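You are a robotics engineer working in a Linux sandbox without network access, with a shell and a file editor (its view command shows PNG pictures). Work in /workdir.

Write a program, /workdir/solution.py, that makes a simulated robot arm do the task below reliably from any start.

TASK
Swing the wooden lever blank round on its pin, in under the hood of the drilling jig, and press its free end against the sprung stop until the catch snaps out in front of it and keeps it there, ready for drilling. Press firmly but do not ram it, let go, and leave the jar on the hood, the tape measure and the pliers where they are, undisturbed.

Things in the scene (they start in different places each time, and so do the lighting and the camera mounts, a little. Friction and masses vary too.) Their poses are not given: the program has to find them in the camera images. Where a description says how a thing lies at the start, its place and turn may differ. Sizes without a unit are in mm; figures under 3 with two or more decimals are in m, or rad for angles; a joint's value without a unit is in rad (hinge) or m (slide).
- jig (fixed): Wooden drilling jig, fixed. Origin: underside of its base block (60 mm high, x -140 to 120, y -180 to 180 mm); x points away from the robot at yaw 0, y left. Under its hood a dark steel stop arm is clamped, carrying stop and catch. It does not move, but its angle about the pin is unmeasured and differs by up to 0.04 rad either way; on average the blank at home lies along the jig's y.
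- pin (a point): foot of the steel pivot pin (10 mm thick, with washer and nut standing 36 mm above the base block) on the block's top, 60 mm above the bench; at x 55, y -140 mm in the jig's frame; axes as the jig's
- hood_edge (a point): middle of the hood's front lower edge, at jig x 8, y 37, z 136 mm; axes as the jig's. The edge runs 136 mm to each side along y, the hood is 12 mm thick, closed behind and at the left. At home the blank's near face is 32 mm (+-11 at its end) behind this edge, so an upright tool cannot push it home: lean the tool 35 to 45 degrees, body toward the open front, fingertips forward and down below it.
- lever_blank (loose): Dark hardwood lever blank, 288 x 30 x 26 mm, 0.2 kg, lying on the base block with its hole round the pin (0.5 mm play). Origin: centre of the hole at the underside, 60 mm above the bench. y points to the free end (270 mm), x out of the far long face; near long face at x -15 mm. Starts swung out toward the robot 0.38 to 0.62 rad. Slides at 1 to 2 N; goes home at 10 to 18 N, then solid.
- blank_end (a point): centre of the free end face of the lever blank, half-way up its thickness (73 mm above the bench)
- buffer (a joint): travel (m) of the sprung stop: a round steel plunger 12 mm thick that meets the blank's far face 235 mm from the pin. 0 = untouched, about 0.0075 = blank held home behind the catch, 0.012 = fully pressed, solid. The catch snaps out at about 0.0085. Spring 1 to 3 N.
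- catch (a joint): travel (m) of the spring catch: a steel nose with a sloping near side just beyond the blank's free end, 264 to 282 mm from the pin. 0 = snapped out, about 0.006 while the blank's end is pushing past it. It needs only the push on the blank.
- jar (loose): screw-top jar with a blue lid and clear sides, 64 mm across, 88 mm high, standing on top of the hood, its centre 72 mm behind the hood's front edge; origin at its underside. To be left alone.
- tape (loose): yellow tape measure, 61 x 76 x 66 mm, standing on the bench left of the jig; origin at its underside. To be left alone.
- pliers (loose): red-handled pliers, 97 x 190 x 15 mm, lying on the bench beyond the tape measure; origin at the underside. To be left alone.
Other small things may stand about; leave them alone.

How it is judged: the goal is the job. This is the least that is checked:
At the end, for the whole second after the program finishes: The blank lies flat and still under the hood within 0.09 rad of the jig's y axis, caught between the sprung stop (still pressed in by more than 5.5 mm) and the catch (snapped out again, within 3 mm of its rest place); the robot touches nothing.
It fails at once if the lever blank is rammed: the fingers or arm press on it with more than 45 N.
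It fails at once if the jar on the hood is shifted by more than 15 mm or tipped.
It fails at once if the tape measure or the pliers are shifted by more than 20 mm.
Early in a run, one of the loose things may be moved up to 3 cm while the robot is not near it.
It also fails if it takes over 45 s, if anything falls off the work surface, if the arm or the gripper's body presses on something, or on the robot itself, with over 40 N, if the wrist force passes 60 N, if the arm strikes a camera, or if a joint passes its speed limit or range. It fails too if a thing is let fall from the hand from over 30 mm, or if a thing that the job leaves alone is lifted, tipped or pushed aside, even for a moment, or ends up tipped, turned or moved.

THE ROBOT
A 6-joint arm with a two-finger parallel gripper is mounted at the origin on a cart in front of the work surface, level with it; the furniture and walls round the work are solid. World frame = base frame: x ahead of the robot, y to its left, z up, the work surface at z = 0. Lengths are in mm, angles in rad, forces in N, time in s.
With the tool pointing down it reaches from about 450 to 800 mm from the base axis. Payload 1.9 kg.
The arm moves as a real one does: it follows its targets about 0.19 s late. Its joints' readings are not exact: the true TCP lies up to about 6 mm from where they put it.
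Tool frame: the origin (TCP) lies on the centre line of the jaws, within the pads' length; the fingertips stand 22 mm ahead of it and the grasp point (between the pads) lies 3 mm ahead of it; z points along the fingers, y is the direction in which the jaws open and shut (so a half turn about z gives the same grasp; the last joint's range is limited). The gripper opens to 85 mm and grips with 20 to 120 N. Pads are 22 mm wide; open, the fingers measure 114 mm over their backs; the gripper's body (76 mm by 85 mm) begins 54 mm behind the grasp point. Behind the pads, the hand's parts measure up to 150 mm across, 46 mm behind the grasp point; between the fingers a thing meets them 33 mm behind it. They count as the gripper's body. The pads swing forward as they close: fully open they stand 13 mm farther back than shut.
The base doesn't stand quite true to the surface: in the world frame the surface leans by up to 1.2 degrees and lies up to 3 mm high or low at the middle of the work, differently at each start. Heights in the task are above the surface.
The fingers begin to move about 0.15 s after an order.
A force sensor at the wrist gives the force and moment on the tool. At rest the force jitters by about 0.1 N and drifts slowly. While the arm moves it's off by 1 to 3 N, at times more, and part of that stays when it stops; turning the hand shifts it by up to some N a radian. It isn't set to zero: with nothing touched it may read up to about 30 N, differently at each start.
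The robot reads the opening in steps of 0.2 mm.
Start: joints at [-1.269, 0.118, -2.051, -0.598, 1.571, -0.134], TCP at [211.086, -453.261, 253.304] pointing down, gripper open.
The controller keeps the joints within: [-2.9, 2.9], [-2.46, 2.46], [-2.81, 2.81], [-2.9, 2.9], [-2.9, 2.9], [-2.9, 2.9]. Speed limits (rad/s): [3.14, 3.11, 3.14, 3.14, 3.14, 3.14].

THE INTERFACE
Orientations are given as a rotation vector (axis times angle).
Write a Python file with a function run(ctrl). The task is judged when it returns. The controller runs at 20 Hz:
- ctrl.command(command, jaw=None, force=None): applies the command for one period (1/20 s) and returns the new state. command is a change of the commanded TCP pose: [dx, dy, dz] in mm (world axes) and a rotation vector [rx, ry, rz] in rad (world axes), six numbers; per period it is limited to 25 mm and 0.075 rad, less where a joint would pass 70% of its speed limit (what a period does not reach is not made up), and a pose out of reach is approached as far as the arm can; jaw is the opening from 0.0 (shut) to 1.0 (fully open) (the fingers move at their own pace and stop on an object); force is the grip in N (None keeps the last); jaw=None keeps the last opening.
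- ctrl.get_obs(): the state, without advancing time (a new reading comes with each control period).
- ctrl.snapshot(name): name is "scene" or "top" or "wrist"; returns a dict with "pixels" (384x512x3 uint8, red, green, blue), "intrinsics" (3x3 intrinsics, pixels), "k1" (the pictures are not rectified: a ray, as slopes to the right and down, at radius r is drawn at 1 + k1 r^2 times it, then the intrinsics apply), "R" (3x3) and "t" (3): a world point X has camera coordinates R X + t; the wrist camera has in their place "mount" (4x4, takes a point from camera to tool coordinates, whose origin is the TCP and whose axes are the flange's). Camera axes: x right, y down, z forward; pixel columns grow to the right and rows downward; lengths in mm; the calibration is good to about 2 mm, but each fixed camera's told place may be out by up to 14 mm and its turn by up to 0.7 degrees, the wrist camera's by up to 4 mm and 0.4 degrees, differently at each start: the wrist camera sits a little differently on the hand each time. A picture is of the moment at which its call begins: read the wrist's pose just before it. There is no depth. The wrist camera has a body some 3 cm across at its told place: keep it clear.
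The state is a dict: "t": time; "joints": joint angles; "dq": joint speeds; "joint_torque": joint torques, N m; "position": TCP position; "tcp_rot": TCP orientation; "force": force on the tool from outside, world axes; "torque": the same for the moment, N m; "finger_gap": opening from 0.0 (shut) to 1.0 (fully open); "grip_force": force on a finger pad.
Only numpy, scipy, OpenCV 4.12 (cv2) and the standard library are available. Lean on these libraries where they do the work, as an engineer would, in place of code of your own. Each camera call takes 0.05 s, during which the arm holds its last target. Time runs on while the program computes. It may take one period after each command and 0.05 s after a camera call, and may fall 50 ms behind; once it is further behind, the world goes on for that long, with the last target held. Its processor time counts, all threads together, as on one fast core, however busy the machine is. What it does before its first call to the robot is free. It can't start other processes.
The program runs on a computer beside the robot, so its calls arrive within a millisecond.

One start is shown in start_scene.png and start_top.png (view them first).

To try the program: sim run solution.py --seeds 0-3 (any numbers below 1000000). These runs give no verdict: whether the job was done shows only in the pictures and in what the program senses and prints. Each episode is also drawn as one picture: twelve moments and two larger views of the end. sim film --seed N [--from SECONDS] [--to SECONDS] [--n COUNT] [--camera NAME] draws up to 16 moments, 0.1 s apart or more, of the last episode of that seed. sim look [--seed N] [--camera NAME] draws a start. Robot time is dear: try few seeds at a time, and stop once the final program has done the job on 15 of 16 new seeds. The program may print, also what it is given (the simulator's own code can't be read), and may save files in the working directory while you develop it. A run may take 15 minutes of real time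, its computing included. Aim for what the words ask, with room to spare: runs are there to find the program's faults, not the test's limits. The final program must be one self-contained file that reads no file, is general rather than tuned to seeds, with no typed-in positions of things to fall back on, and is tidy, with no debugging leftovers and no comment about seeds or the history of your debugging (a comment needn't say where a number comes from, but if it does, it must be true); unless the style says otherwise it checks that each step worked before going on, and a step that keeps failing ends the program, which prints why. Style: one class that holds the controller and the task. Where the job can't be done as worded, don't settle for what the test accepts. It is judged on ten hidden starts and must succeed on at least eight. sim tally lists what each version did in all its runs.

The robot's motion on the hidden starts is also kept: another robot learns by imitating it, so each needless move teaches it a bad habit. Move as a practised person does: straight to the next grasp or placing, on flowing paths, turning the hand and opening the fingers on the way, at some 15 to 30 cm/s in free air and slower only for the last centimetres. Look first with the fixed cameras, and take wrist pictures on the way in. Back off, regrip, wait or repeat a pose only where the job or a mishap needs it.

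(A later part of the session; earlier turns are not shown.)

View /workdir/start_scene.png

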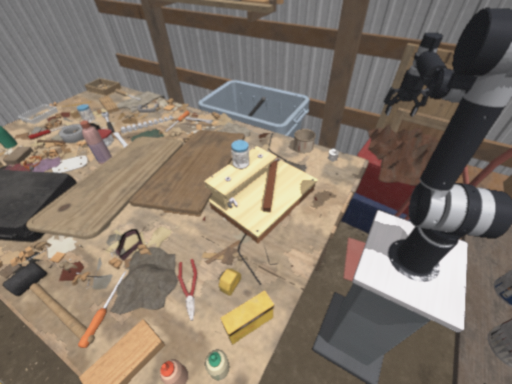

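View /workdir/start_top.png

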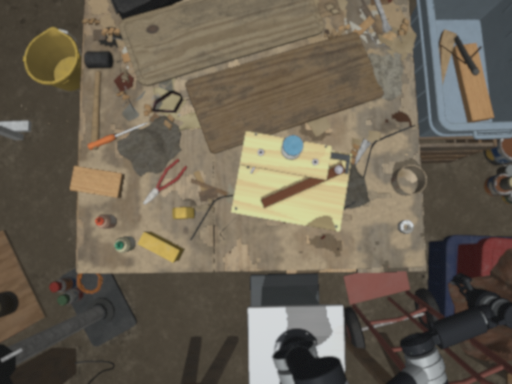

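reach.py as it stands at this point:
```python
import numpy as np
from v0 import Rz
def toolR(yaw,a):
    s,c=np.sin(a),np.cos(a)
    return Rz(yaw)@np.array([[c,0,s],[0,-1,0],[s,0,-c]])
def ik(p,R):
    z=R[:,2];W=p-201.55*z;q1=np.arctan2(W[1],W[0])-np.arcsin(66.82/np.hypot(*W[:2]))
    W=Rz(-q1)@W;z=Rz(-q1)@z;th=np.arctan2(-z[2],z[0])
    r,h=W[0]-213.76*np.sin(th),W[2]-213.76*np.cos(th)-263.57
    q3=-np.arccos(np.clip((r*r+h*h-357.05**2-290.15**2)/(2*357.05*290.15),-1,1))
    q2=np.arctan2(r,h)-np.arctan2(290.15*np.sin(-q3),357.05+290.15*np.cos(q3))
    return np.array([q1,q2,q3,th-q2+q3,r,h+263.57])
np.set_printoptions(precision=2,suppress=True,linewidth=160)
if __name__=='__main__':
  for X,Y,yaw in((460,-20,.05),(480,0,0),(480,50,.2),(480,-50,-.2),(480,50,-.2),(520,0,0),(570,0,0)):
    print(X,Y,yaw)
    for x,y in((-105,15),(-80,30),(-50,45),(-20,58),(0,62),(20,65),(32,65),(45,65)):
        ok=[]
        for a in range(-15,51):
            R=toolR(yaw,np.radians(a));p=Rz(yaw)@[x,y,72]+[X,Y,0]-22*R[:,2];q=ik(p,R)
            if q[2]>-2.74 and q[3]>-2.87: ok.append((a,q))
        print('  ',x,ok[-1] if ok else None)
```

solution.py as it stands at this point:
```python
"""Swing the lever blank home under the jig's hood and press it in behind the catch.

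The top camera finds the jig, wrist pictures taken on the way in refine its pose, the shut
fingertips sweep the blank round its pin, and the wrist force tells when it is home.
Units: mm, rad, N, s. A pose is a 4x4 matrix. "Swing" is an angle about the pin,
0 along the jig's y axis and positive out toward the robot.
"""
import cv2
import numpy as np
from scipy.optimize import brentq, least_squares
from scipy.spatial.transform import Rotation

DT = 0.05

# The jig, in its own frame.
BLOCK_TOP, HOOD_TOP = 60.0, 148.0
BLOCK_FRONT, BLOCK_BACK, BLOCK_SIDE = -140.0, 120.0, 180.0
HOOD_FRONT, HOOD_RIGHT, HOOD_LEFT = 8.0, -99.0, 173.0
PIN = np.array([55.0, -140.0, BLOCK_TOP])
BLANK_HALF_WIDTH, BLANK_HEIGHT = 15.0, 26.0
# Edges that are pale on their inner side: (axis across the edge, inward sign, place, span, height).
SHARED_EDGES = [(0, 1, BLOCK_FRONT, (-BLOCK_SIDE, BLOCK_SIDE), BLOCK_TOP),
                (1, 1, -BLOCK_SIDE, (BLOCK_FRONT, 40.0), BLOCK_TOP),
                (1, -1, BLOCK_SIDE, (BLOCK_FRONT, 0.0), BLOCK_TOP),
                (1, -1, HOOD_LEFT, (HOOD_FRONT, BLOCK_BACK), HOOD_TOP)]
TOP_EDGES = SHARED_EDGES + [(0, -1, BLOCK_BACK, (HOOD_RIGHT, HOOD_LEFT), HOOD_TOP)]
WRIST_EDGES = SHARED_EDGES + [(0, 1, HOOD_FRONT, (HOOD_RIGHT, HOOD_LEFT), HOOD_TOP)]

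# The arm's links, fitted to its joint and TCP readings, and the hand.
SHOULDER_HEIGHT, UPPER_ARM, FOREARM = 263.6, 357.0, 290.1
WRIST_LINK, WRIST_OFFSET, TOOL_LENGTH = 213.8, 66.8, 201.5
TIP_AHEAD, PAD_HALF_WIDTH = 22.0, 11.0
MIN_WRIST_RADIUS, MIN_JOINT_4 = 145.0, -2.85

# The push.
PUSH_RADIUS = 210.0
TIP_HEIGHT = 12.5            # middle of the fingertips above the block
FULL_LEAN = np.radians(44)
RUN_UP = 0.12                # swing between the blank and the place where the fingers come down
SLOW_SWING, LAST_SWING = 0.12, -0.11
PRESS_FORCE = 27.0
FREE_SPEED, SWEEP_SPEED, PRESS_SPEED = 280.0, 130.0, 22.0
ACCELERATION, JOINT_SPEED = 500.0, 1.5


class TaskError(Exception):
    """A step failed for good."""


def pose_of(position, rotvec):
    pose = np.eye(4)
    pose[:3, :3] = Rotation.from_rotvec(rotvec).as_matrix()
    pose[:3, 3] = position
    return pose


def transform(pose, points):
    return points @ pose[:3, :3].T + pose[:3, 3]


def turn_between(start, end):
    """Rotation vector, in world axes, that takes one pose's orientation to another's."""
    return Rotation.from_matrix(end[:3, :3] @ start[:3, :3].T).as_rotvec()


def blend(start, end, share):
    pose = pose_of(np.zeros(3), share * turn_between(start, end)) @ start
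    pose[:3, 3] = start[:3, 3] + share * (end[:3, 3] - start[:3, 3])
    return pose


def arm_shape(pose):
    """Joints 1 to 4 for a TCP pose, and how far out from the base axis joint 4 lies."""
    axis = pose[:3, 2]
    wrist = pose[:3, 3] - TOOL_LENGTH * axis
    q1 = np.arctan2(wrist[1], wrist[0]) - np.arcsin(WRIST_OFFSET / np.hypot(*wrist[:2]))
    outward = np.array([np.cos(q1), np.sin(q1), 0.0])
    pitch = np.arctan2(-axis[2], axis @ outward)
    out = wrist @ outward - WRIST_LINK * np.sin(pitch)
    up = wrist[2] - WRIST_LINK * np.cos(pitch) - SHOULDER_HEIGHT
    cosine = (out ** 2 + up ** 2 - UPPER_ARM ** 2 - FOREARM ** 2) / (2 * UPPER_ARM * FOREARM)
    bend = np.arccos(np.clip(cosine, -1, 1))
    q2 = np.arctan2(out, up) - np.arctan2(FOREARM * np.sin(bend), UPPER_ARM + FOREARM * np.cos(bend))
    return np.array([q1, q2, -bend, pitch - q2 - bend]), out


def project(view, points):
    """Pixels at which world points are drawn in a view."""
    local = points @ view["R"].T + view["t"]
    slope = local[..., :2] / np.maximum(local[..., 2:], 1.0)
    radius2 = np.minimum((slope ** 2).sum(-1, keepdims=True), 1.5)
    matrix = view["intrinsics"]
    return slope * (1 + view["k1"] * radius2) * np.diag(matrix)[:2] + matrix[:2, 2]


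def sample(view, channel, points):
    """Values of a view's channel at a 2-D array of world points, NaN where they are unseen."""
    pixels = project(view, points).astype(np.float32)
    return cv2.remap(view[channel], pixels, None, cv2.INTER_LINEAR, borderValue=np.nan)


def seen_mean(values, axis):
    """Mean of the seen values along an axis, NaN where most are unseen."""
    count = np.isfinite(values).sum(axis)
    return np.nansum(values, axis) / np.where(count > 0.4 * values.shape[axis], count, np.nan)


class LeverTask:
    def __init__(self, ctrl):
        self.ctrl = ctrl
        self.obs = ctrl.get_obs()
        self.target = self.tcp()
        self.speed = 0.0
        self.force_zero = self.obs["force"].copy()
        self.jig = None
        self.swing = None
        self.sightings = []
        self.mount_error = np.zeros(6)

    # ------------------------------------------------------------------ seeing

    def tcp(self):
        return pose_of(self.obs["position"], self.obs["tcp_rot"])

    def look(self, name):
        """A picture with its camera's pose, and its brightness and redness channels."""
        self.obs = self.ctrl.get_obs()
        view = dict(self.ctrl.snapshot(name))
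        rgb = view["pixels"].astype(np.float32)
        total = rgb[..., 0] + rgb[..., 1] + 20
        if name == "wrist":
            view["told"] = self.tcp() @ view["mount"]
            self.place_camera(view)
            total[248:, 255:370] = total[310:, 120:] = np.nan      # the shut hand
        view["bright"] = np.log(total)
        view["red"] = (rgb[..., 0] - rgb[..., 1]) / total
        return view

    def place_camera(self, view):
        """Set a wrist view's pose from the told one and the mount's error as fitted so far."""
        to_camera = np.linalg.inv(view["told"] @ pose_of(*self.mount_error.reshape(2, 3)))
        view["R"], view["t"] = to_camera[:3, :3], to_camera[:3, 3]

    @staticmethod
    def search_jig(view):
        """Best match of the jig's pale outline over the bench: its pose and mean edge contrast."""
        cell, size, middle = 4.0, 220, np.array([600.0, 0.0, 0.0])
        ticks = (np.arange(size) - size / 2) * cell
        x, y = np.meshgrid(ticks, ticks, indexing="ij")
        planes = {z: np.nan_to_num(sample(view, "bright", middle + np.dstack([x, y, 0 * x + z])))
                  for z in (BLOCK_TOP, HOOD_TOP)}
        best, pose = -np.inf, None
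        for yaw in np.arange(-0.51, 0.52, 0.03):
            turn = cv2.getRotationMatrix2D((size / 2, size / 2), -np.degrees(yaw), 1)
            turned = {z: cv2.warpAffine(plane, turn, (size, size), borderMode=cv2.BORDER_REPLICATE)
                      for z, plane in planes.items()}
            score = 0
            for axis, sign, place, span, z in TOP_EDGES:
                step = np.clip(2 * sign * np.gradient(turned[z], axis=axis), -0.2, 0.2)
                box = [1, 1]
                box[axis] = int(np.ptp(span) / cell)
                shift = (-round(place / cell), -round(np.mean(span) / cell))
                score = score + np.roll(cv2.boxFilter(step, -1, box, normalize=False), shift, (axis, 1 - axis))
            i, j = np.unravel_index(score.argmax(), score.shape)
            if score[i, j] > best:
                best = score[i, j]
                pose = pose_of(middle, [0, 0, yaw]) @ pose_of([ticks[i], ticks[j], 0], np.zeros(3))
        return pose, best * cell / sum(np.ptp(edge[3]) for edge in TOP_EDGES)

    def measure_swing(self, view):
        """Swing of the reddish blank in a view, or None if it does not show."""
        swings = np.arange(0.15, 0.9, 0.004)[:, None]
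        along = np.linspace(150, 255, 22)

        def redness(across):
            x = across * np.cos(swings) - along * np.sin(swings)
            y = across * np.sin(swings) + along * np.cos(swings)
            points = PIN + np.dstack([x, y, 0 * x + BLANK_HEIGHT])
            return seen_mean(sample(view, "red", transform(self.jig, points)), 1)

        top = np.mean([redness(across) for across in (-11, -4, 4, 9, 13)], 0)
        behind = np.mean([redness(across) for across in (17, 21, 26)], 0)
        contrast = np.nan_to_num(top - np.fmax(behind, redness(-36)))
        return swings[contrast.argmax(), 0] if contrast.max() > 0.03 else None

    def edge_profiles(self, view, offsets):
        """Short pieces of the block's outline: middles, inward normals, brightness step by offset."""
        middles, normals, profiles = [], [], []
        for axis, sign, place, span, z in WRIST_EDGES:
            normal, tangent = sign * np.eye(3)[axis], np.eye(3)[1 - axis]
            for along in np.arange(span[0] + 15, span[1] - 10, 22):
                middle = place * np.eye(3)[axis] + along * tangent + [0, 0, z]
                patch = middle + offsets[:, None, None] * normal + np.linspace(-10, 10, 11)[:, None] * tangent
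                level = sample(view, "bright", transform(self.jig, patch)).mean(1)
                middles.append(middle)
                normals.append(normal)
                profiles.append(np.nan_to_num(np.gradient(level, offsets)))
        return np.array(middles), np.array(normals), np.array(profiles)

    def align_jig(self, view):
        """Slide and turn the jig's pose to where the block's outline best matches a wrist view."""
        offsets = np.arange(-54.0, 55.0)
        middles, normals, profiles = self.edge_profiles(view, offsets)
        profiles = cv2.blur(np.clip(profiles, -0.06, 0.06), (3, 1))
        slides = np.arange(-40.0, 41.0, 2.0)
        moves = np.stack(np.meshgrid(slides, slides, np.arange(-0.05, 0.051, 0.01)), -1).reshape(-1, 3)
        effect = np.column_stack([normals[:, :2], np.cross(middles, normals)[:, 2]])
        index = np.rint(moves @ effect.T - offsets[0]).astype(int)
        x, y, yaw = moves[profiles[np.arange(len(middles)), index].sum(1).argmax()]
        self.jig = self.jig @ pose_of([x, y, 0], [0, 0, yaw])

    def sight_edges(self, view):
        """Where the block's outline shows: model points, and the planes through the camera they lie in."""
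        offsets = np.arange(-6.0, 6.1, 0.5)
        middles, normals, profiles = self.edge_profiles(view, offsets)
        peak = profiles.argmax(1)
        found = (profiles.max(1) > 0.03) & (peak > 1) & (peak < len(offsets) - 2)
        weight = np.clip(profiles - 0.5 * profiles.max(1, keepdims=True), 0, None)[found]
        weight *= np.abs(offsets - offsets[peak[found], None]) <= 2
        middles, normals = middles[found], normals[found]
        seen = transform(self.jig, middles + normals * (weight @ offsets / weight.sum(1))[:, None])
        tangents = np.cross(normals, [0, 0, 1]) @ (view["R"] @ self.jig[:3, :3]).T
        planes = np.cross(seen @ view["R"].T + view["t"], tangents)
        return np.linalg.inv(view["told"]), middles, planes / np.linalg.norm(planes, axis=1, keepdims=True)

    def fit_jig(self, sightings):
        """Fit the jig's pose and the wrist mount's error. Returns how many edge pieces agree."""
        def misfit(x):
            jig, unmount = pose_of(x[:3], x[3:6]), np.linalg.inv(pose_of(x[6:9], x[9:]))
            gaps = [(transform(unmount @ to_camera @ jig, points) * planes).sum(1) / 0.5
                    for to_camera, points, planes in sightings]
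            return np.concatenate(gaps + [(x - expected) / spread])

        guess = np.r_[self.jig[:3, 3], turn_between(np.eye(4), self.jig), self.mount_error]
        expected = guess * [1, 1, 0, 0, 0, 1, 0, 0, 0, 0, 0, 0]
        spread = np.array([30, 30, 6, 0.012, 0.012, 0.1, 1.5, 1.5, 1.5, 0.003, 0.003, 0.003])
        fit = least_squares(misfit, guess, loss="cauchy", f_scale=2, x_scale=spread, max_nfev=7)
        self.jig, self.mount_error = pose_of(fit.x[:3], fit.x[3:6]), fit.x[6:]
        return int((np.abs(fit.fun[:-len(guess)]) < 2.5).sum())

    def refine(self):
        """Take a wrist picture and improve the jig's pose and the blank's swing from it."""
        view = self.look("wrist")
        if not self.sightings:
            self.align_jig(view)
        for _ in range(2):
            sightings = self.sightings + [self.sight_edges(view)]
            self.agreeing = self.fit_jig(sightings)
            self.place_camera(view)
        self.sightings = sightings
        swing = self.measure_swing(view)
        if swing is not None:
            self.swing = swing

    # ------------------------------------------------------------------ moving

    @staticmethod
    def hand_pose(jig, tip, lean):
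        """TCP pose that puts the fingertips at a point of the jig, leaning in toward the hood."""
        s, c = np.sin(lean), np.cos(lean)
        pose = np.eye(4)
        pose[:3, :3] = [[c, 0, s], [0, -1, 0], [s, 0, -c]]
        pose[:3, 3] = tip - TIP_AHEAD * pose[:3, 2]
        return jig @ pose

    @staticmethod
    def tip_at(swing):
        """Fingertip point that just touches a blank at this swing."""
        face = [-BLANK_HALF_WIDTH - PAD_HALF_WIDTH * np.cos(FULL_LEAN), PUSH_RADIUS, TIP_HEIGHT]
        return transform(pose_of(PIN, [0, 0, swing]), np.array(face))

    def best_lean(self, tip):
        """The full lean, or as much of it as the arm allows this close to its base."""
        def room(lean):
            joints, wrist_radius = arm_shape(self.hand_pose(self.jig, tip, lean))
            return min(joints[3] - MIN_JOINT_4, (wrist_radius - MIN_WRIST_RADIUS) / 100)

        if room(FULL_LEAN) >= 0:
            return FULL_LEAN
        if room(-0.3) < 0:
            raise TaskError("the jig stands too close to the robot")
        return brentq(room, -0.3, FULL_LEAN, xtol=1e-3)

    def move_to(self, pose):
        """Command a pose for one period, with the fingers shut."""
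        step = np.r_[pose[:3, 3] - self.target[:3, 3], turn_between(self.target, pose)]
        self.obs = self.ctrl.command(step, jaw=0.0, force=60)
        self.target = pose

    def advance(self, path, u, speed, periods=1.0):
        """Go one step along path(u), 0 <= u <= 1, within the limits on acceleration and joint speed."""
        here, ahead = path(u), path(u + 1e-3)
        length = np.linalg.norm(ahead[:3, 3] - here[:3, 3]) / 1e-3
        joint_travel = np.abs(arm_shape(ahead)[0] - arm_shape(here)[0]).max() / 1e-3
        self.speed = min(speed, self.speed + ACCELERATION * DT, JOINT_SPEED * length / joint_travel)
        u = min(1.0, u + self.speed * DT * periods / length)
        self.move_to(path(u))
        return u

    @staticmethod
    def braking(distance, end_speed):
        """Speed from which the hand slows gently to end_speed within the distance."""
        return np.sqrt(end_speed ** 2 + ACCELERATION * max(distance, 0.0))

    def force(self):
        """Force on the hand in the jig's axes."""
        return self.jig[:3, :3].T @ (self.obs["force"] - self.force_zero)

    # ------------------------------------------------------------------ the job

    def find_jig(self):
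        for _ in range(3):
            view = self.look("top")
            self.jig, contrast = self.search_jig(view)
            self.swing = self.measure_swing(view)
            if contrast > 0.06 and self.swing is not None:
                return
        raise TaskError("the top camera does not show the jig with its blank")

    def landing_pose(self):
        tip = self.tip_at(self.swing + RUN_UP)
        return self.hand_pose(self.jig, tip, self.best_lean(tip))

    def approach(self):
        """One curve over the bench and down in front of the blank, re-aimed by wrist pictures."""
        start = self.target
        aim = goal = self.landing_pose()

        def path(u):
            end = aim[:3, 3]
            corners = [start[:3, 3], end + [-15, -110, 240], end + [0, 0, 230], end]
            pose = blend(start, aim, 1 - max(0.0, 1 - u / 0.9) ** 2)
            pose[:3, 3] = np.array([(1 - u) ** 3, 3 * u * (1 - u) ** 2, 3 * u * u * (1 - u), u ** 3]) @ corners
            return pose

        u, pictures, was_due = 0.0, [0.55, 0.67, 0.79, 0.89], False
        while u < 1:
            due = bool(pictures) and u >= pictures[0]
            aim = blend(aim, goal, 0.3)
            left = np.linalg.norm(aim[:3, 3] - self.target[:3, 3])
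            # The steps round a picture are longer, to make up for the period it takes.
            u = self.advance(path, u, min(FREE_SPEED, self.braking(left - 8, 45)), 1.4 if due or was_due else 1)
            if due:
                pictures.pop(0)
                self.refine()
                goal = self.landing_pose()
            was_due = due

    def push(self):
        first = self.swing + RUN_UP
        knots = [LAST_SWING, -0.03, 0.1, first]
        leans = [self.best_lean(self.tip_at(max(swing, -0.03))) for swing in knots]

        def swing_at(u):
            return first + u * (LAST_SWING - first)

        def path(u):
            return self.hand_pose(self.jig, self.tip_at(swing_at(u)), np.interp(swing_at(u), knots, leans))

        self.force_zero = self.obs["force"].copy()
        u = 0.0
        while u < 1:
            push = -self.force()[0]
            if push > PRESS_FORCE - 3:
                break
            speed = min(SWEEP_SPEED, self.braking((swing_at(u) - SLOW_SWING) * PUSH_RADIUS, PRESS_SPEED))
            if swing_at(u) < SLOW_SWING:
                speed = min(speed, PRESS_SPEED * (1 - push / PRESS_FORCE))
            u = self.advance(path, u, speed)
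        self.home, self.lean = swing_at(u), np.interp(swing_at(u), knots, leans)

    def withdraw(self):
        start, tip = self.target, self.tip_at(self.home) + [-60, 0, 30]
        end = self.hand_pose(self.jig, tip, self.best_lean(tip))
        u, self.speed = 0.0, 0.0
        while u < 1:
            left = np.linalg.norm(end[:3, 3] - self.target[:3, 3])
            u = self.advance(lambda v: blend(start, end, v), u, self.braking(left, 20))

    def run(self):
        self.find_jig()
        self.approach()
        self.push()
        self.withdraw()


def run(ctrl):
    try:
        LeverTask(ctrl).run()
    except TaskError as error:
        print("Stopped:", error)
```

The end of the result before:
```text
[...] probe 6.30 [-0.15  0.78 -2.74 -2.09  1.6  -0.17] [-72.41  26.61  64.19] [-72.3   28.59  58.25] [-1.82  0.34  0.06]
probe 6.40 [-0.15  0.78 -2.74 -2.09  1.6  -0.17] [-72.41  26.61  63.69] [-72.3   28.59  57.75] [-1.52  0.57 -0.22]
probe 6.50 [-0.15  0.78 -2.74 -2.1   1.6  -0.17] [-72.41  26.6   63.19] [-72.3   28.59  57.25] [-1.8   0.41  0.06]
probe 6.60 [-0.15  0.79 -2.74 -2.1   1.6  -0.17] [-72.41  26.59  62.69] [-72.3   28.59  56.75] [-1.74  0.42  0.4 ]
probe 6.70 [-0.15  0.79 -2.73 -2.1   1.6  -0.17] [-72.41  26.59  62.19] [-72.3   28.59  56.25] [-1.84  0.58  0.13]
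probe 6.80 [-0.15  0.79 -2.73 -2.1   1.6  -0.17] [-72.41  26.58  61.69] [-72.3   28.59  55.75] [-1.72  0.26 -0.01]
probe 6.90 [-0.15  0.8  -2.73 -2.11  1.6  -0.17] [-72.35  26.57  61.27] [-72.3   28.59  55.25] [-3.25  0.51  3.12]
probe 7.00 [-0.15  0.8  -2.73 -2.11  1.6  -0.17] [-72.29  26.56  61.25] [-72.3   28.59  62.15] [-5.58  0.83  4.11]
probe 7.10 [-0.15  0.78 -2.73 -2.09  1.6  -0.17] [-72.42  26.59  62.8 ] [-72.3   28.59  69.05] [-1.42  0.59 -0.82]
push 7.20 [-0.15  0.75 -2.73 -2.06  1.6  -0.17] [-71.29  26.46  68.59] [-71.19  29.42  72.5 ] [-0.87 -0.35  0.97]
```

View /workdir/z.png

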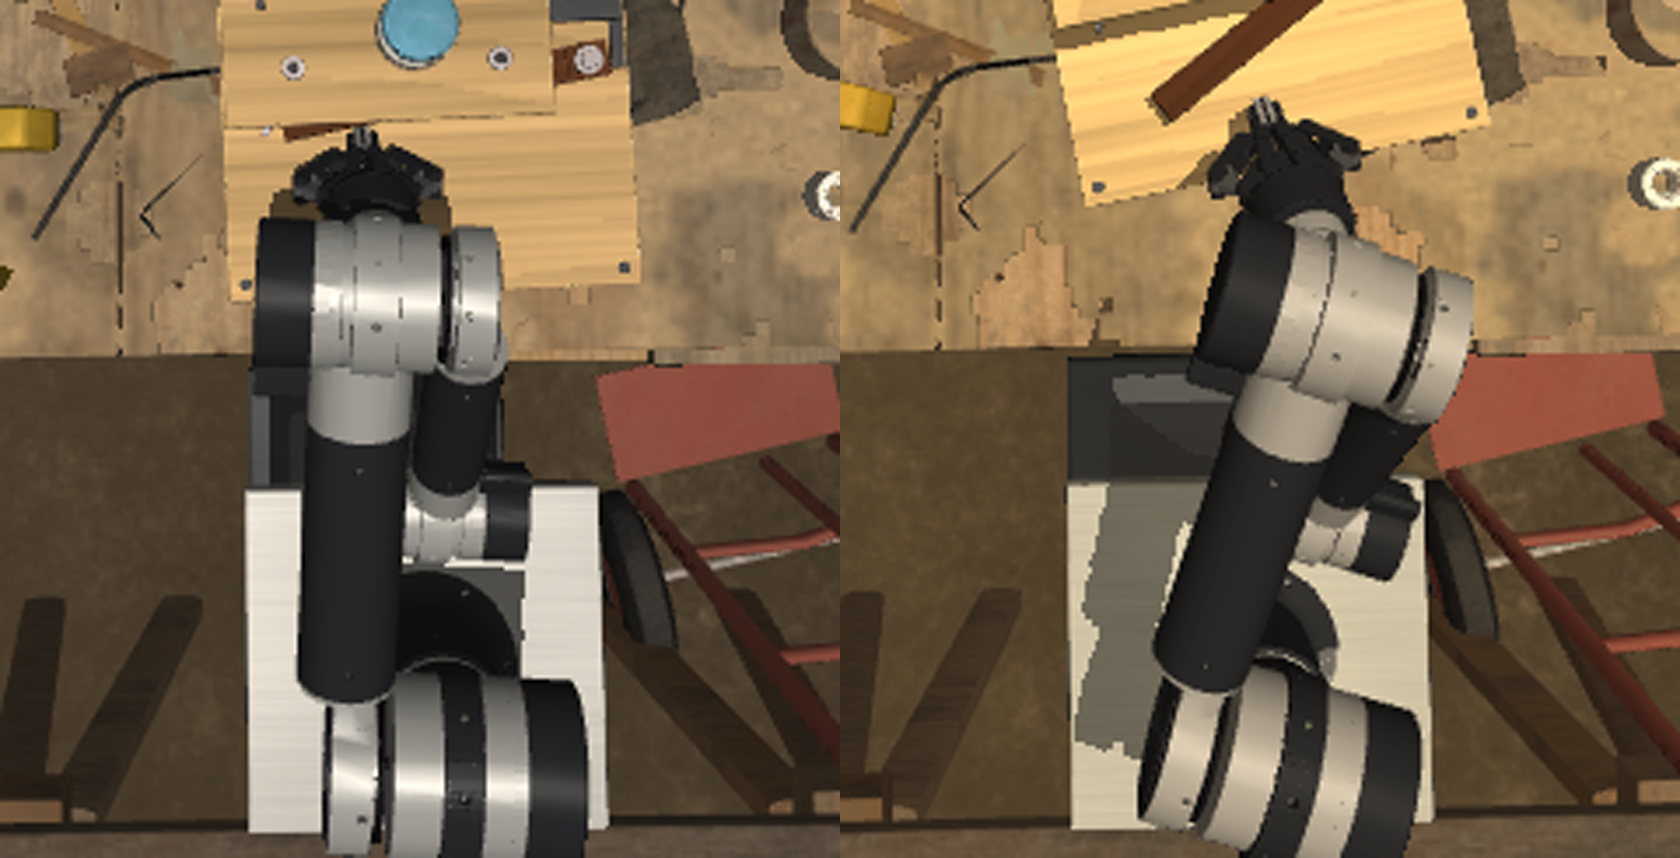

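```bash
cd /workdir; python3 - <<'E'
import pickle,glob,numpy as np,solution as S
from reach import *
from scipy.spatial.transform import Rotation as Rot
L=pickle.load(open('d/r464_-16.pkl','rb'))['log']
for a,b in zip(L[28:52],L[29:53]): print('%.2f'%b[1]['t'],S.arm_shape(b[2])[0]-S.arm_shape(a[2])[0],np.linalg.norm(b[2][:3,3]-a[2][:3,3]).round(1))
for X,Y,yaw in((470,-10,.02),(470,-50,.2),(470,50,.2),(470,-50,-.2),(470,50,-.2),(500,0,0),(530,0,0),(567,-19,.17)):
    print(X,Y,yaw)
    for x,y in((20,70),(32,70),(45,70),(45,95)):
      row=[]
      for b in (-30,-20,-10,0,10,20,30):
        ok=[-9]
        for a in np.arange(0,46,.5):
            R=toolR(yaw,np.radians(a))@Rot.from_rotvec([np.radians(b),0,0]).as_matrix();p=Rz(yaw)@[x,y,72]+[X,Y,0]-22*R[:,2];q=ik(p,R)
            if q[4]>140 and q[3]>-2.70: ok.append(a)
        row.append(ok[-1])
      print('  ',x,y,np.array(row))
E
```

```text
1.55 [ 0.04 -0.   -0.01 -0.01] 13.7
1.60 [ 0.04 -0.   -0.01 -0.01] 13.7
1.65 [ 0.04  0.   -0.01 -0.02] 13.7
1.70 [ 0.04  0.01 -0.01 -0.02] 13.6
1.75 [ 0.04  0.01 -0.01 -0.02] 13.6
1.80 [ 0.04  0.01 -0.01 -0.03] 13.6
1.85 [ 0.03  0.02 -0.02 -0.04] 13.7
1.90 [ 0.05  0.03 -0.03 -0.06] 19.1
2.00 [ 0.04  0.04 -0.04 -0.08] 21.5
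2.05 [ 0.03  0.04 -0.03 -0.07] 15.6
2.10 [ 0.03  0.07 -0.04 -0.11] 21.0
2.20 [ 0.02  0.08 -0.04 -0.12] 19.3
2.25 [ 0.01  0.06 -0.02 -0.09] 12.4
2.30 [ 0.01  0.08 -0.03 -0.12] 16.2
2.40 [ 0.01  0.09 -0.03 -0.12] 15.2
2.45 [ 0.01  0.07 -0.02 -0.09] 10.2
2.50 [ 0.    0.06 -0.01 -0.08] 9.4
2.55 [ 0.    0.08 -0.01 -0.1 ] 12.2
2.65 [ 0.    0.08 -0.01 -0.09] 10.8
2.70 [ 0.    0.05 -0.   -0.05] 6.7
2.75 [ 0.    0.04 -0.   -0.05] 6.0
2.80 [ 0.    0.04 -0.   -0.04] 5.3
2.85 [ 0.    0.03 -0.   -0.03] 4.6
2.90 [ 0.    0.03 -0.   -0.03] 3.9
470 -10 0.02
   20 70 [44.  38.5 35.  33.5 33.5 36.  40.5]
   32 70 [45.5 40.5 37.  35.5 35.5 37.5 42.5]
   45 70 [45.5 42.5 39.  37.5 37.5 40.  44.5]
   45 95 [45.5 44.5 40.5 38.  37.5 39.  43. ]
470 -50 0.2
   20 70 [30.5 29.5 30.  32.  36.  42.5 45.5]
   32 70 [32.5 31.5 31.5 33.5 37.5 44.5 45.5]
   45 70 [35.  33.5 33.5 35.5 39.5 45.5 45.5]
   45 95 [36.5 34.  33.5 35.  38.  43.5 45.5]
470 50 0.2
   20 70 [41.5 36.5 34.  33.  34.  37.  42.5]
   32 70 [43.5 38.5 36.  35.  36.  39.  44.5]
   45 70 [45.5 40.5 38.  37.  38.  41.  45.5]
   45 95 [45.5 42.5 39.  37.5 37.5 40.  44.5]
470 -50 -0.2
   20 70 [45.5 45.  39.5 36.  34.5 34.5 36.5]
   32 70 [45.5 45.5 41.  38.  36.  36.5 39. ]
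   45 70 [45.5 45.5 43.  40.  38.5 38.5 41. ]
   45 95 [45.5 45.5 45.5 41.5 39.  38.5 40.5]
470 50 -0.2
   20 70 [45.5 45.5 45.5 41.  36.  33.5 32.5]
   32 70 [45.5 45.5 45.5 42.5 38.  35.5 34.5]
   45 70 [45.5 45.5 45.5 44.5 40.  37.5 37. ]
   45 95 [45.5 45.5 45.5 45.5 42.5 39.  37.5]
500 0 0
   20 70 [45.5 45.  41.  38.5 38.5 40.  44. ]
   32 70 [45.5 45.5 43.  40.5 40.5 42.  45.5]
   45 70 [45.5 45.5 45.  43.  42.5 44.5 45.5]
   45 95 [45.5 45.5 45.5 43.5 42.5 44.  45.5]
530 0 0
   20 70 [45.5 45.5 45.5 43.5 43.5 45.  45.5]
   32 70 [45.5 45.5 45.5 45.5 45.5 45.5 45.5]
   45 70 [45.5 45.5 45.5 45.5 45.5 45.5 45.5]
   45 95 [45.5 45.5 45.5 45.5 45.5 45.5 45.5]
567 -19 0.17
   20 70 [45.5 45.5 45.5 45.5 45.5 45.5 45.5]
   32 70 [45.5 45.5 45.5 45.5 45.5 45.5 45.5]
   45 70 [45.5 45.5 45.5 45.5 45.5 45.5 45.5]
   45 95 [45.5 45.5 45.5 45.5 45.5 45.5 45.5]
```

```bash
cd /workdir; python3 - <<'E'
s=open('solution.py').read()
def rep(a,b):
    global s
    assert s.count(a)==1,a
    s=s.replace(a,b)
rep("145.0, -2.85","145.0, -2.69")
rep('''        """Command a pose for one period, with the fingers shut."""
''','''        """Command a pose for one period, fingers shut, or as much of the way as the controller accepts."""
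        size = max(np.linalg.norm(pose[:3, 3] - self.target[:3, 3]) / 24,
                   np.linalg.norm(turn_between(self.target, pose)) / 0.07,
                   np.abs(arm_shape(pose)[0] - arm_shape(self.target)[0]).max() / 0.098)
        if size > 1:
            pose = blend(self.target, pose, 1 / size)
''')
rep("500.0, 1.5","500.0, 1.4")
open('solution.py','w').write(s)
E
cat > t1.py <<'E'
def goto(s,p,n=12):
    a=s.target
    for i in range(1,n+1): s.move_to(blend(a,p,i/n))
def run(ctrl):
    s=Dev(ctrl); s.find_jig(); print('top',s.jig[:3,3],s.swing)
    try:
        s.phase='app';s.approach()
        s.phase='probe';s.probe([0,0,-.3],3);goto(s,s.target,4);print('lean',np.degrees(s.best_lean(s.tip_at(s.swing+RUN_UP))))
        s.phase='push';s.speed=0
        s.push(); print('home',s.home,np.degrees(s.lean),s.tipj(),s.obs['joints'])
        s.phase='hold'
        for _ in range(6): s.move_to(s.target)
        s.phase='out';s.withdraw();goto(s,s.target,5);s.look('wrist')
        s.phase='probe'
        for lean,z,x in ((30,74,0),(35,74,10),(35,82,0),(35,92,0),(42,82,10),(42,92,5)):
            goto(s,s.hand_pose(s.jig,np.array([x,68,z]),np.radians(lean)))
            print(lean,z);s.probe([.7,0,0],4,60)
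    finally: s.save()
E
cat solution.py devtail.py t1.py > dev.py; sim run dev.py --seeds 1
cat > plog.py <<'E'
import pickle,glob,numpy as np,solution as S,sys
np.set_printoptions(precision=2,suppress=True,linewidth=180)
L=pickle.load(open(sys.argv[1],'rb'))['log']
for ph,o,p,J,F in L:
  if ph in sys.argv[2:]:
    Ji=np.linalg.inv(J);t=np.array([0,0,22.])
    print(ph,'%.2f'%o['t'],o['joints'][3].round(2),S.transform(Ji@S.pose_of(o['position'],o['tcp_rot']),t),S.transform(Ji@p,t),F,'%.3f'%o['finger_gap'])
E
python3 plog.py d/r554_3.pkl push hold out
```

```text
seed 1: stopped at 8.63 s: the force at the wrist passed 60 N (8.63 s, 0.06 s of it while the program computed)
  peaks (forces smoothed over 0.04 s; joint_speed as a share of its limit): {'wrist_N': 60.36, 'joint_speed': 0.52}
  printed:
    top [554.563   3.929   0.   ] 0.4780000000000003
    refine t=2.06 [565.768 -15.726  -0.915] [0.004 0.006 0.175] swing 0.486 38 [38] [-0.004 -0.007 -0.056  0.     0.    -0.   ] 0.092
    refine t=2.31 [567.848 -18.59   -1.691] [0.003 0.01  0.174] swing 0.482 73 [38, 35] [ 1.12  -1.689  0.278  0.003  0.003 -0.   ] 0.049
    refine t=2.56 [567.74  -19.054  -1.904] [0.002 0.011 0.174] swing 0.486 104 [38, 35, 31] [ 1.401 -1.709  0.396  0.003  0.003  0.   ] 0.041
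    refine t=2.81 [567.593 -18.983  -2.014] [0.002 0.012 0.174] swing 0.482 126 [38, 35, 31, 22] [ 1.828 -1.883  0.456  0.002  0.002  0.   ] 0.039
    probe [ 0.   0.  -0.3] 26 [-82.644  20.124  66.275] [-1.781  0.379  3.301]
    lean 34.24276617939686
    home -0.05318539146865375 44.0 [39.714 70.456 72.853] [-0.083  1.258 -2.083 -2.509  1.748 -0.186]
seed 1 drawn, picture: /workdir/pics/film_14_1.png
1 run
push 5.61 -2.69 [-82.32  19.93  72.58] [-81.84  20.94  72.5 ] [-0.63  0.35 -0.28] 0.000
push 5.66 -2.69 [-82.28  19.92  72.82] [-79.88  22.58  72.5 ] [-0.5   0.11 -0.23] 0.000
push 5.71 -2.69 [-82.3   19.83  72.79] [-76.9  25.   72.5] [-0.87 -0.22 -0.8 ] 0.000
push 5.76 -2.69 [-82.    20.33  72.83] [-72.87  28.15  72.5 ] [-1.26  0.17 -0.62] 0.000
push 5.81 -2.69 [-80.31  21.55  73.43] [-67.72  31.94  72.5 ] [-1.49 -0.31 -0.54] 0.000
push 5.86 -2.69 [-77.25  23.41  74.19] [-62.25  35.72  72.5 ] [-0.88 -0.42  0.19] 0.000
push 5.91 -2.69 [-73.34  25.96  74.52] [-56.66  39.33  72.5 ] [-1.69  0.85 -0.67] 0.000
push 5.96 -2.69 [-68.9   29.06  74.53] [-50.95  42.75  72.5 ] [-1.9  -0.05 -1.  ] 0.000
push 6.01 -2.69 [-64.09  32.45  74.44] [-45.14  46.    72.5 ] [-1.45  0.1   0.42] 0.000
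push 6.06 -2.69 [-59.11  35.82  74.18] [-39.23  49.07  72.5 ] [-1.3  -1.08  1.39] -0.000
push 6.11 -2.69 [-53.85  39.15  74.06] [-33.22  51.94  72.5 ] [-1.29  0.78  0.17] -0.000
push 6.16 -2.68 [-48.36  42.38  73.98] [-27.12  54.63  72.5 ] [-0.48  0.05 -0.64] -0.000
push 6.21 -2.68 [-42.69  45.49  73.93] [-20.94  57.12  72.5 ] [-1.67  0.34  0.36] -0.000
push 6.26 -2.67 [-36.87  48.45  73.92] [-15.04  59.3   72.5 ] [-1.08  0.45  0.88] -0.000
push 6.31 -2.67 [-30.98  51.24  73.91] [-9.72 61.09 72.5 ] [-1.41 -0.22 -0.73] -0.000
push 6.36 -2.66 [-25.14  53.81  73.93] [-5.03 62.54 72.5 ] [-1.8   0.43 -0.66] -0.000
push 6.41 -2.66 [-19.52  56.13  73.95] [-0.99 63.69 72.5 ] [-1.1   0.66  0.72] -0.000
push 6.46 -2.65 [-14.25  58.17  73.99] [ 2.38 64.59 72.5 ] [-1.51 -0.17 -0.74] -0.000
push 6.51 -2.64 [-9.44 59.93 74.03] [ 5.06 65.26 72.5 ] [-1.48 -0.58 -0.31] -0.000
push 6.56 -2.64 [-5.16 61.4  74.08] [ 7.01 65.72 72.5 ] [-1.82  0.58  0.17] -0.000
push 6.61 -2.63 [-1.52 62.42 74.06] [ 8.17 65.99 72.5 ] [-3.03 -1.17 -0.86] -0.000
push 6.66 -2.63 [ 1.44 63.15 73.95] [ 9.15 66.21 72.5 ] [-3.53 -2.44  0.19] -0.000
push 6.71 -2.63 [ 3.82 63.79 73.86] [10.1  66.42 72.5 ] [-4.64 -3.42  1.62] -0.000
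push 6.76 -2.62 [ 5.72 64.47 73.69] [11.02 66.62 72.5 ] [-2.05 -0.5   0.34] -0.000
push 6.81 -2.62 [ 7.31 65.15 73.53] [12.04 66.83 72.5 ] [-2.67 -0.72 -0.46] -0.000
push 6.86 -2.62 [ 8.66 65.65 73.39] [13.01 67.03 72.5 ] [-2.45 -0.29  0.29] -0.000
push 6.91 -2.62 [ 9.88 65.94 73.29] [13.99 67.23 72.5 ] [-3.19 -0.84  0.48] -0.000
push 6.96 -2.61 [11.02 66.21 73.22] [14.94 67.41 72.5 ] [-3.34 -0.28  0.89] -0.000
push 7.01 -2.61 [12.07 66.52 73.05] [15.89 67.59 72.5 ] [-2.72 -0.53  0.61] -0.000
push 7.06 -2.61 [13.06 66.85 72.8 ] [16.86 67.77 72.5 ] [-2.56 -0.51  0.63] -0.000
push 7.11 -2.6 [13.98 67.14 72.47] [17.84 67.95 72.5 ] [-2.8   0.29  1.26] -0.000
push 7.16 -2.6 [14.87 67.4  72.1 ] [18.81 68.12 72.5 ] [-2.94  0.43  1.  ] -0.000
push 7.21 -2.6 [15.74 67.64 71.69] [19.78 68.29 72.5 ] [-3.08 -0.2   0.74] -0.000
push 7.26 -2.59 [16.6  67.87 71.26] [20.74 68.45 72.5 ] [-3.05 -0.41  0.98] -0.000
push 7.31 -2.59 [17.48 68.07 70.93] [21.7  68.61 72.5 ] [-3.25 -0.37  1.11] -0.000
push 7.36 -2.59 [18.47 68.21 70.97] [22.66 68.76 72.5 ] [-3.42 -0.07  0.79] -0.000
push 7.41 -2.58 [19.51 68.33 71.12] [23.61 68.9  72.5 ] [-2.64 -0.42 -0.46] -0.000
push 7.46 -2.58 [20.57 68.47 71.39] [24.59 69.05 72.5 ] [-2.28 -0.12 -0.07] -0.000
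push 7.51 -2.57 [21.64 68.59 71.76] [25.58 69.19 72.5 ] [-2.7  -0.31 -0.3 ] -0.000
push 7.56 -2.57 [22.71 68.71 72.09] [26.57 69.32 72.5 ] [-2.78 -0.06 -0.75] -0.000
push 7.61 -2.57 [23.77 68.82 72.34] [27.54 69.45 72.5 ] [-2.62  0.08 -0.9 ] -0.000
push 7.66 -2.56 [24.81 68.93 72.52] [28.53 69.58 72.5 ] [-2.94 -0.3  -0.33] -0.000
push 7.71 -2.56 [25.83 69.04 72.65] [29.5 69.7 72.5] [-2.33 -0.08 -0.55] -0.000
push 7.76 -2.56 [26.84 69.15 72.75] [30.5  69.82 72.5 ] [-2.52 -0.7  -0.  ] -0.000
push 7.81 -2.55 [27.84 69.26 72.82] [31.49 69.93 72.5 ] [-2.59  0.21 -0.15] -0.000
push 7.86 -2.55 [28.83 69.36 72.87] [32.48 70.04 72.5 ] [-3.72  0.01 -0.55] -0.000
push 7.91 -2.55 [29.79 69.44 72.89] [33.42 70.14 72.5 ] [-3.92 -0.37 -0.02] -0.000
push 7.96 -2.54 [30.77 69.52 72.92] [34.36 70.24 72.5 ] [-3.81 -0.21 -0.  ] -0.000
push 8.01 -2.54 [31.74 69.59 72.93] [35.3  70.33 72.5 ] [-4.59 -0.24  0.14] -0.000
push 8.06 -2.53 [32.7  69.67 72.93] [36.21 70.41 72.5 ] [-4.91  0.07 -0.13] -0.000
push 8.11 -2.53 [33.64 69.74 72.94] [37.1  70.49 72.5 ] [-4.89 -0.59 -0.06] -0.000
push 8.16 -2.53 [34.58 69.84 72.94] [38.   70.56 72.5 ] [-4.78 -0.76 -0.26] -0.000
push 8.21 -2.52 [35.5  69.95 72.93] [38.9  70.63 72.5 ] [-5.3  -0.22 -0.66] -0.000
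push 8.26 -2.52 [36.43 70.13 72.92] [39.79 70.7  72.5 ] [-5.12 -0.29 -0.42] 0.000
push 8.31 -2.52 [37.35 70.27 72.93] [40.67 70.76 72.5 ] [-5.58  0.13 -0.04] 0.000
push 8.36 -2.51 [38.26 70.37 72.95] [41.55 70.82 72.5 ] [-5.74 -0.17 -0.35] 0.000
push 8.41 -2.51 [39.15 70.48 72.96] [42.41 70.87 72.5 ] [-5.53 -0.21  0.09] -0.000
push 8.46 -2.51 [39.71 70.46 72.85] [43.28 70.92 72.5 ] [-32.08   1.14   5.21] -0.000
hold 8.51 -2.51 [39.87 70.47 72.7 ] [43.28 70.92 72.5 ] [-43.     0.92   9.28] -0.000
hold 8.56 -2.51 [40.04 70.46 72.63] [43.28 70.92 72.5 ] [-54.52   1.43  12.63] -0.000
hold 8.61 -2.51 [40.16 70.45 72.6 ] [43.28 70.92 72.5 ] [-62.34   1.89  15.05] -0.000
```

```bash
cd /workdir; python3 - <<'E'
s=open('solution.py').read()
def rep(a,b):
    global s
    assert s.count(a)==1,a
    s=s.replace(a,b)
rep("0.12, -0.11","0.05, -0.11")
rep("PRESS_FORCE = 27.0","PRESS_FORCE = 18.0")
rep("130.0, 22.0","140.0, 6.0")
a=s.index("        u = 0.0\n        while u < 1:\n            push");b=s.index("        self.home, self.lean")
s=s[:a]+'''        u, firm = 0.0, 0
        while u < 1 and firm < 3:
            push = -self.force()[0]
            firm = firm + 1 if push > PRESS_FORCE - 2 else 0
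            to_go = (swing_at(u) - SLOW_SWING) * PUSH_RADIUS
            speed = min(SWEEP_SPEED, self.braking(to_go - 1, PRESS_SPEED))
            if to_go < 1:
                speed = PRESS_SPEED * np.clip((PRESS_FORCE - push) / 11, -1, 1)
            u = self.advance(path, u, speed)
'''+s[b:]
open('solution.py','w').write(s)
E
sed -i "/s.phase='hold'/,+1d" t1.py
cat solution.py devtail.py t1.py > dev.py; sim run dev.py --seeds 1;python3 plog.py d/r554_3.pkl push out | tail -n +18
```

```text
seed 1: ran (31.35 s)
  peaks (forces smoothed over 0.04 s; joint_speed as a share of its limit): {'wrist_N': 25.8, 'joint_speed': 0.52}
  printed:
    top [554.563   3.929   0.   ] 0.4780000000000003
    refine t=2.00 [565.773 -15.743  -0.943] [0.004 0.006 0.175] swing 0.490 38 [38] [-0.004 -0.007 -0.058  0.     0.    -0.   ] 0.050
    refine t=2.25 [567.813 -18.63   -1.704] [0.003 0.01  0.175] swing 0.486 73 [38, 35] [ 1.161 -1.65   0.287  0.003  0.003 -0.   ] 0.054
    refine t=2.50 [567.749 -19.065  -1.879] [0.002 0.011 0.174] swing 0.482 104 [38, 35, 31] [ 1.375 -1.666  0.379  0.003  0.003 -0.   ] 0.027
    refine t=2.75 [567.62  -18.967  -1.99 ] [0.002 0.012 0.174] swing 0.486 126 [38, 35, 31, 22] [ 1.812 -1.832  0.441  0.002  0.002  0.   ] 0.028
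    probe [ 0.   0.  -0.3] 26 [-83.251  19.665  66.278] [-1.835  0.52   3.283]
    lean 34.155314274698895
    home -0.039451970053875796 44.0 [39.642 70.615 72.87 ] [-0.082  1.258 -2.083 -2.509  1.748 -0.186]
    30 74
    probe [0.7 0.  0. ] 38 [24.716 67.749 74.491] [-10.421   0.347   2.577]
    35 74
    probe [0.7 0.  0. ] 33 [30.929 67.721 74.035] [-6.619  0.136 -1.814]
    35 82
    probe [0.7 0.  0. ] 46 [30.287 67.746 82.486] [-15.417   1.082   2.349]
    35 92
    probe [0.7 0.  0. ] 35 [22.525 67.744 92.311] [-6.373 -0.274 -1.213]
    42 82
    probe [0.7 0.  0. ] 42 [37.408 67.769 82.438] [-8.402  0.362  1.543]
    42 92
    probe [0.7 0.  0. ] 39 [30.206 67.69  92.051] [-6.195 -0.089 -2.553]
seed 1 drawn, picture: /workdir/pics/film_15_1.png
1 run
push 6.40 -2.64 [-9.9  58.98 74.06] [10.12 66.42 72.5 ] [-0.61  1.23  0.54] -0.000
push 6.45 -2.64 [-4.24 60.87 74.09] [13.79 67.19 72.5 ] [-0.5  -0.19 -0.71] -0.000
push 6.50 -2.63 [ 0.86 62.17 73.99] [16.69 67.74 72.5 ] [-2.35 -2.39 -0.43] -0.000
push 6.55 -2.62 [ 5.38 63.21 73.92] [18.9  68.14 72.5 ] [-2.49 -0.97  0.66] -0.000
push 6.60 -2.61 [ 9.39 64.52 73.91] [20.39 68.39 72.5 ] [-1.84 -0.46 -0.57] -0.000
push 6.65 -2.6 [12.73 65.58 73.83] [21.01 68.49 72.5 ] [-1.48 -0.99  0.19] -0.000
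push 6.70 -2.6 [15.31 66.36 73.63] [21.3  68.54 72.5 ] [-2.66 -1.52  0.91] -0.000
push 6.75 -2.59 [17.2  66.97 73.4 ] [21.6  68.59 72.5 ] [-1.46 -0.57  0.88] -0.000
push 6.80 -2.59 [18.54 67.43 73.15] [21.89 68.64 72.5 ] [-2.18 -0.12  0.04] -0.000
push 6.85 -2.58 [19.5  67.77 72.9 ] [22.19 68.68 72.5 ] [-1.92 -0.12  0.62] -0.000
push 6.90 -2.58 [20.22 68.   72.68] [22.49 68.73 72.5 ] [-2.06 -0.33  0.82] -0.000
push 6.95 -2.58 [20.78 68.18 72.48] [22.78 68.78 72.5 ] [-2.41 -0.03  1.12] -0.000
push 7.00 -2.58 [21.26 68.32 72.32] [23.08 68.82 72.5 ] [-2.18 -0.2   1.13] -0.000
push 7.05 -2.58 [21.66 68.43 72.15] [23.38 68.87 72.5 ] [-1.89 -0.23  1.03] -0.000
push 7.10 -2.57 [22.03 68.52 72.01] [23.67 68.91 72.5 ] [-2.21 -0.04  1.25] -0.000
push 7.15 -2.57 [22.36 68.61 71.87] [23.97 68.95 72.5 ] [-2.2   0.23  1.34] -0.000
push 7.20 -2.57 [22.67 68.69 71.74] [24.27 69.   72.5 ] [-2.41  0.01  1.09] -0.000
push 7.25 -2.57 [22.98 68.76 71.64] [24.56 69.04 72.5 ] [-2.35 -0.21  1.17] -0.000
push 7.30 -2.57 [23.33 68.79 71.71] [24.86 69.09 72.5 ] [-2.15 -0.41  0.25] -0.000
push 7.35 -2.57 [23.68 68.82 71.79] [25.16 69.13 72.5 ] [-2.17 -0.18 -0.28] -0.000
push 7.40 -2.57 [24.04 68.88 71.93] [25.45 69.17 72.5 ] [-1.8  -0.21 -0.45] -0.000
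push 7.45 -2.57 [24.41 68.93 72.16] [25.75 69.21 72.5 ] [-1.64  0.05 -0.16] -0.000
push 7.50 -2.56 [24.78 68.97 72.37] [26.05 69.25 72.5 ] [-1.89  0.05 -0.16] -0.000
push 7.55 -2.56 [25.13 69.01 72.54] [26.35 69.29 72.5 ] [-2.02 -0.01 -0.48] -0.000
push 7.60 -2.56 [25.47 69.03 72.67] [26.64 69.33 72.5 ] [-1.84  0.21 -0.53] -0.000
push 7.65 -2.56 [25.81 69.06 72.77] [26.94 69.37 72.5 ] [-1.93 -0.01 -0.46] -0.000
push 7.70 -2.56 [26.12 69.09 72.84] [27.24 69.41 72.5 ] [-1.86 -0.01 -0.42] -0.000
push 7.75 -2.56 [26.44 69.12 72.89] [27.53 69.45 72.5 ] [-1.97 -0.17 -0.21] -0.000
push 7.80 -2.56 [26.75 69.15 72.93] [27.83 69.49 72.5 ] [-2.01  0.12 -0.09] -0.000
push 7.85 -2.56 [27.05 69.18 72.95] [28.13 69.53 72.5 ] [-1.99  0.42 -0.5 ] -0.000
push 7.90 -2.56 [27.36 69.21 72.97] [28.43 69.57 72.5 ] [-1.85  0.13 -0.43] -0.000
push 7.95 -2.55 [27.66 69.24 72.99] [28.73 69.61 72.5 ] [-1.56  0.13 -0.32] -0.000
push 8.00 -2.55 [27.96 69.27 73.  ] [29.02 69.64 72.5 ] [-1.84  0.21 -0.24] -0.000
push 8.05 -2.55 [28.26 69.3  73.01] [29.32 69.68 72.5 ] [-1.87  0.34 -0.65] -0.000
push 8.10 -2.55 [28.55 69.32 73.01] [29.62 69.72 72.5 ] [-2.89  0.1  -0.09] -0.000
push 8.15 -2.55 [28.83 69.35 73.01] [29.92 69.75 72.5 ] [-2.74 -0.2  -0.11] -0.000
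push 8.20 -2.55 [29.11 69.38 73.01] [30.21 69.79 72.5 ] [-2.75  0.25 -0.33] -0.000
push 8.25 -2.55 [29.42 69.4  73.01] [30.51 69.82 72.5 ] [-3.18 -0.03 -0.21] -0.000
push 8.30 -2.55 [29.72 69.43 73.02] [30.81 69.86 72.5 ] [-3.27  0.12  0.12] -0.000
push 8.35 -2.55 [30.03 69.46 73.03] [31.11 69.89 72.5 ] [-3.28 -0.16 -0.11] -0.000
push 8.40 -2.54 [30.33 69.49 73.03] [31.41 69.92 72.5 ] [-3.09 -0.34  0.12] -0.000
push 8.45 -2.54 [30.63 69.51 73.04] [31.7  69.96 72.5 ] [-3.13 -0.31 -0.15] -0.000
push 8.50 -2.54 [30.93 69.53 73.04] [32.   69.99 72.5 ] [-3.29 -0.43 -0.04] -0.000
push 8.55 -2.54 [31.23 69.55 73.04] [32.3  70.02 72.5 ] [-3.56 -0.27 -0.  ] -0.000
push 8.60 -2.54 [31.52 69.58 73.03] [32.6  70.06 72.5 ] [-3.73 -0.22 -0.19] -0.000
push 8.65 -2.54 [31.82 69.6  73.03] [32.9  70.09 72.5 ] [-3.82 -0.52 -0.06] -0.000
push 8.70 -2.54 [32.12 69.63 73.03] [33.2  70.12 72.5 ] [-3.82 -0.7  -0.15] -0.000
push 8.75 -2.54 [32.41 69.66 73.02] [33.49 70.15 72.5 ] [-3.73 -0.83  0.03] -0.000
push 8.80 -2.54 [32.71 69.7  73.02] [33.79 70.18 72.5 ] [-3.95 -0.87 -0.12] -0.000
push 8.85 -2.53 [33.01 69.74 73.02] [34.09 70.21 72.5 ] [-3.98 -1.01  0.04] -0.000
push 8.90 -2.53 [33.31 69.77 73.02] [34.39 70.24 72.5 ] [-4.26 -0.95 -0.09] -0.000
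push 8.95 -2.53 [33.61 69.81 73.02] [34.69 70.27 72.5 ] [-4.3  -0.91 -0.06] -0.000
push 9.00 -2.53 [33.91 69.84 73.02] [34.99 70.3  72.5 ] [-4.35 -1.08 -0.03] -0.000
push 9.05 -2.53 [34.21 69.88 73.02] [35.29 70.32 72.5 ] [-4.18 -1.1  -0.13] -0.000
push 9.10 -2.53 [34.5  69.92 73.02] [35.58 70.35 72.5 ] [-4.52 -1.14 -0.03] 0.000
push 9.15 -2.53 [34.8  69.95 73.01] [35.88 70.38 72.5 ] [-4.45 -1.07  0.21] 0.000
push 9.20 -2.53 [35.1  69.99 73.01] [36.18 70.41 72.5 ] [-4.45 -1.04  0.21] 0.000
push 9.25 -2.53 [35.4  70.03 73.  ] [36.48 70.43 72.5 ] [-4.42 -1.06  0.16] 0.000
push 9.30 -2.52 [35.71 70.16 73.  ] [36.78 70.46 72.5 ] [-3.84 -0.27 -0.04] 0.000
push 9.35 -2.52 [36.03 70.28 73.01] [37.08 70.48 72.5 ] [-4.26 -0.55 -0.15] 0.000
push 9.40 -2.52 [36.34 70.37 73.01] [37.38 70.51 72.5 ] [-4.29 -0.27 -0.39] 0.000
push 9.45 -2.52 [36.63 70.44 73.01] [37.68 70.53 72.5 ] [-4.45 -0.14 -0.16] 0.000
push 9.50 -2.52 [36.92 70.44 73.  ] [37.98 70.56 72.5 ] [-4.5   0.22 -0.32] 0.000
push 9.55 -2.52 [37.22 70.49 73.01] [38.27 70.58 72.5 ] [-4.41  0.27  0.01] 0.000
push 9.60 -2.52 [37.51 70.52 73.01] [38.57 70.61 72.5 ] [-4.69  0.46  0.11] -0.000
push 9.65 -2.52 [37.81 70.55 73.02] [38.87 70.63 72.5 ] [-4.72  0.23 -0.03] -0.000
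push 9.70 -2.52 [38.11 70.57 73.02] [39.17 70.65 72.5 ] [-4.76  0.48  0.18] -0.000
push 9.75 -2.51 [38.41 70.59 73.02] [39.47 70.67 72.5 ] [-4.96  0.7   0.3 ] -0.000
push 9.80 -2.51 [38.71 70.62 73.02] [39.77 70.7  72.5 ] [-5.18  0.6   0.48] -0.000
push 9.85 -2.51 [39.   70.62 73.02] [40.07 70.72 72.5 ] [-5.29  0.78  0.27] -0.000
push 9.90 -2.51 [39.28 70.61 73.01] [40.37 70.74 72.5 ] [-8.65  0.91  0.62] -0.000
push 9.95 -2.51 [39.43 70.61 72.97] [40.62 70.76 72.5 ] [-14.73   1.37   2.13] -0.000
push 10.00 -2.51 [39.5  70.61 72.93] [40.71 70.76 72.5 ] [-18.46   1.44   3.32] -0.000
push 10.05 -2.51 [39.57 70.62 72.9 ] [40.7  70.76 72.5 ] [-22.34   1.61   4.74] -0.000
push 10.10 -2.51 [39.62 70.61 72.88] [40.58 70.75 72.5 ] [-25.11   1.64   5.22] -0.000
push 10.15 -2.51 [39.64 70.62 72.87] [40.39 70.74 72.5 ] [-26.34   1.65   5.83] -0.000
out 10.20 -2.51 [39.65 70.62 72.88] [39.27 70.74 73.06] [-26.46   1.62   5.63] -0.000
out 10.25 -2.51 [39.66 70.61 72.92] [37.03 70.74 74.18] [-26.64   1.74   4.09] -0.000
out 10.30 -2.51 [39.65 70.61 73.05] [33.67 70.74 75.86] [-23.73   1.44   1.97] -0.000
out 10.35 -2.51 [39.17 70.72 73.12] [29.2  70.74 78.09] [-4.23 -0.95 -0.3 ] 0.000
out 10.40 -2.51 [37.82 71.05 73.84] [23.6  70.74 80.89] [-2.99 -1.55 -1.57] 0.000
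out 10.45 -2.52 [35.18 71.74 75.59] [16.89 70.74 84.25] [-0.27  0.18  0.93] 0.000
out 10.50 -2.53 [31.25 72.22 78.14] [10.44 70.74 87.48] [ 0.12 -0.03 -0.2 ] 0.000
out 10.55 -2.55 [26.47 72.6  80.59] [ 4.57 70.74 90.41] [-0.93 -0.65 -0.69] 0.000
out 10.60 -2.56 [21.22 72.77 83.1 ] [-0.71 70.74 93.05] [ 0.47  0.   -0.17] 0.000
out 10.65 -2.58 [15.8  72.76 85.73] [-5.39 70.74 95.39] [-0.65 -0.11 -0.52] 0.000
out 10.70 -2.6 [10.45 72.72 88.35] [-9.48 70.74 97.44] [-1.27 -0.13  0.83] 0.000
out 10.75 -2.61 [ 5.36 72.68 90.86] [-12.97  70.74  99.18] [-0.86  0.64 -0.6 ] 0.000
out 10.80 -2.63 [ 0.63 72.64 93.18] [-15.84  70.74 100.61] [-1.66  1.49 -0.17] 0.000
out 10.85 -2.64 [-3.64 72.61 95.3 ] [-18.08  70.74 101.73] [-1.64  1.35  0.92] 0.000
out 10.90 -2.65 [-7.4  72.58 97.18] [-19.61  70.74 102.5 ] [-0.87  0.71  0.78] 0.000
out 10.95 -2.66 [-10.67  72.54  98.88] [-19.61  70.74 102.5 ] [-0.53  0.85  1.07] 0.000
out 11.00 -2.67 [-13.36  72.36 100.21] [-19.61  70.74 102.5 ] [-1.29 -0.32  0.54] 0.000
out 11.05 -2.68 [-15.34  72.02 101.08] [-19.61  70.74 102.5 ] [-1.61  0.39  0.73] 0.000
out 11.10 -2.68 [-16.68  71.65 101.65] [-19.61  70.74 102.5 ] [-1.17  0.24  0.4 ] 0.000
out 11.15 -2.68 [-17.56  71.32 102.07] [-19.61  70.74 102.5 ] [-0.76  0.23 -0.21] 0.000
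```

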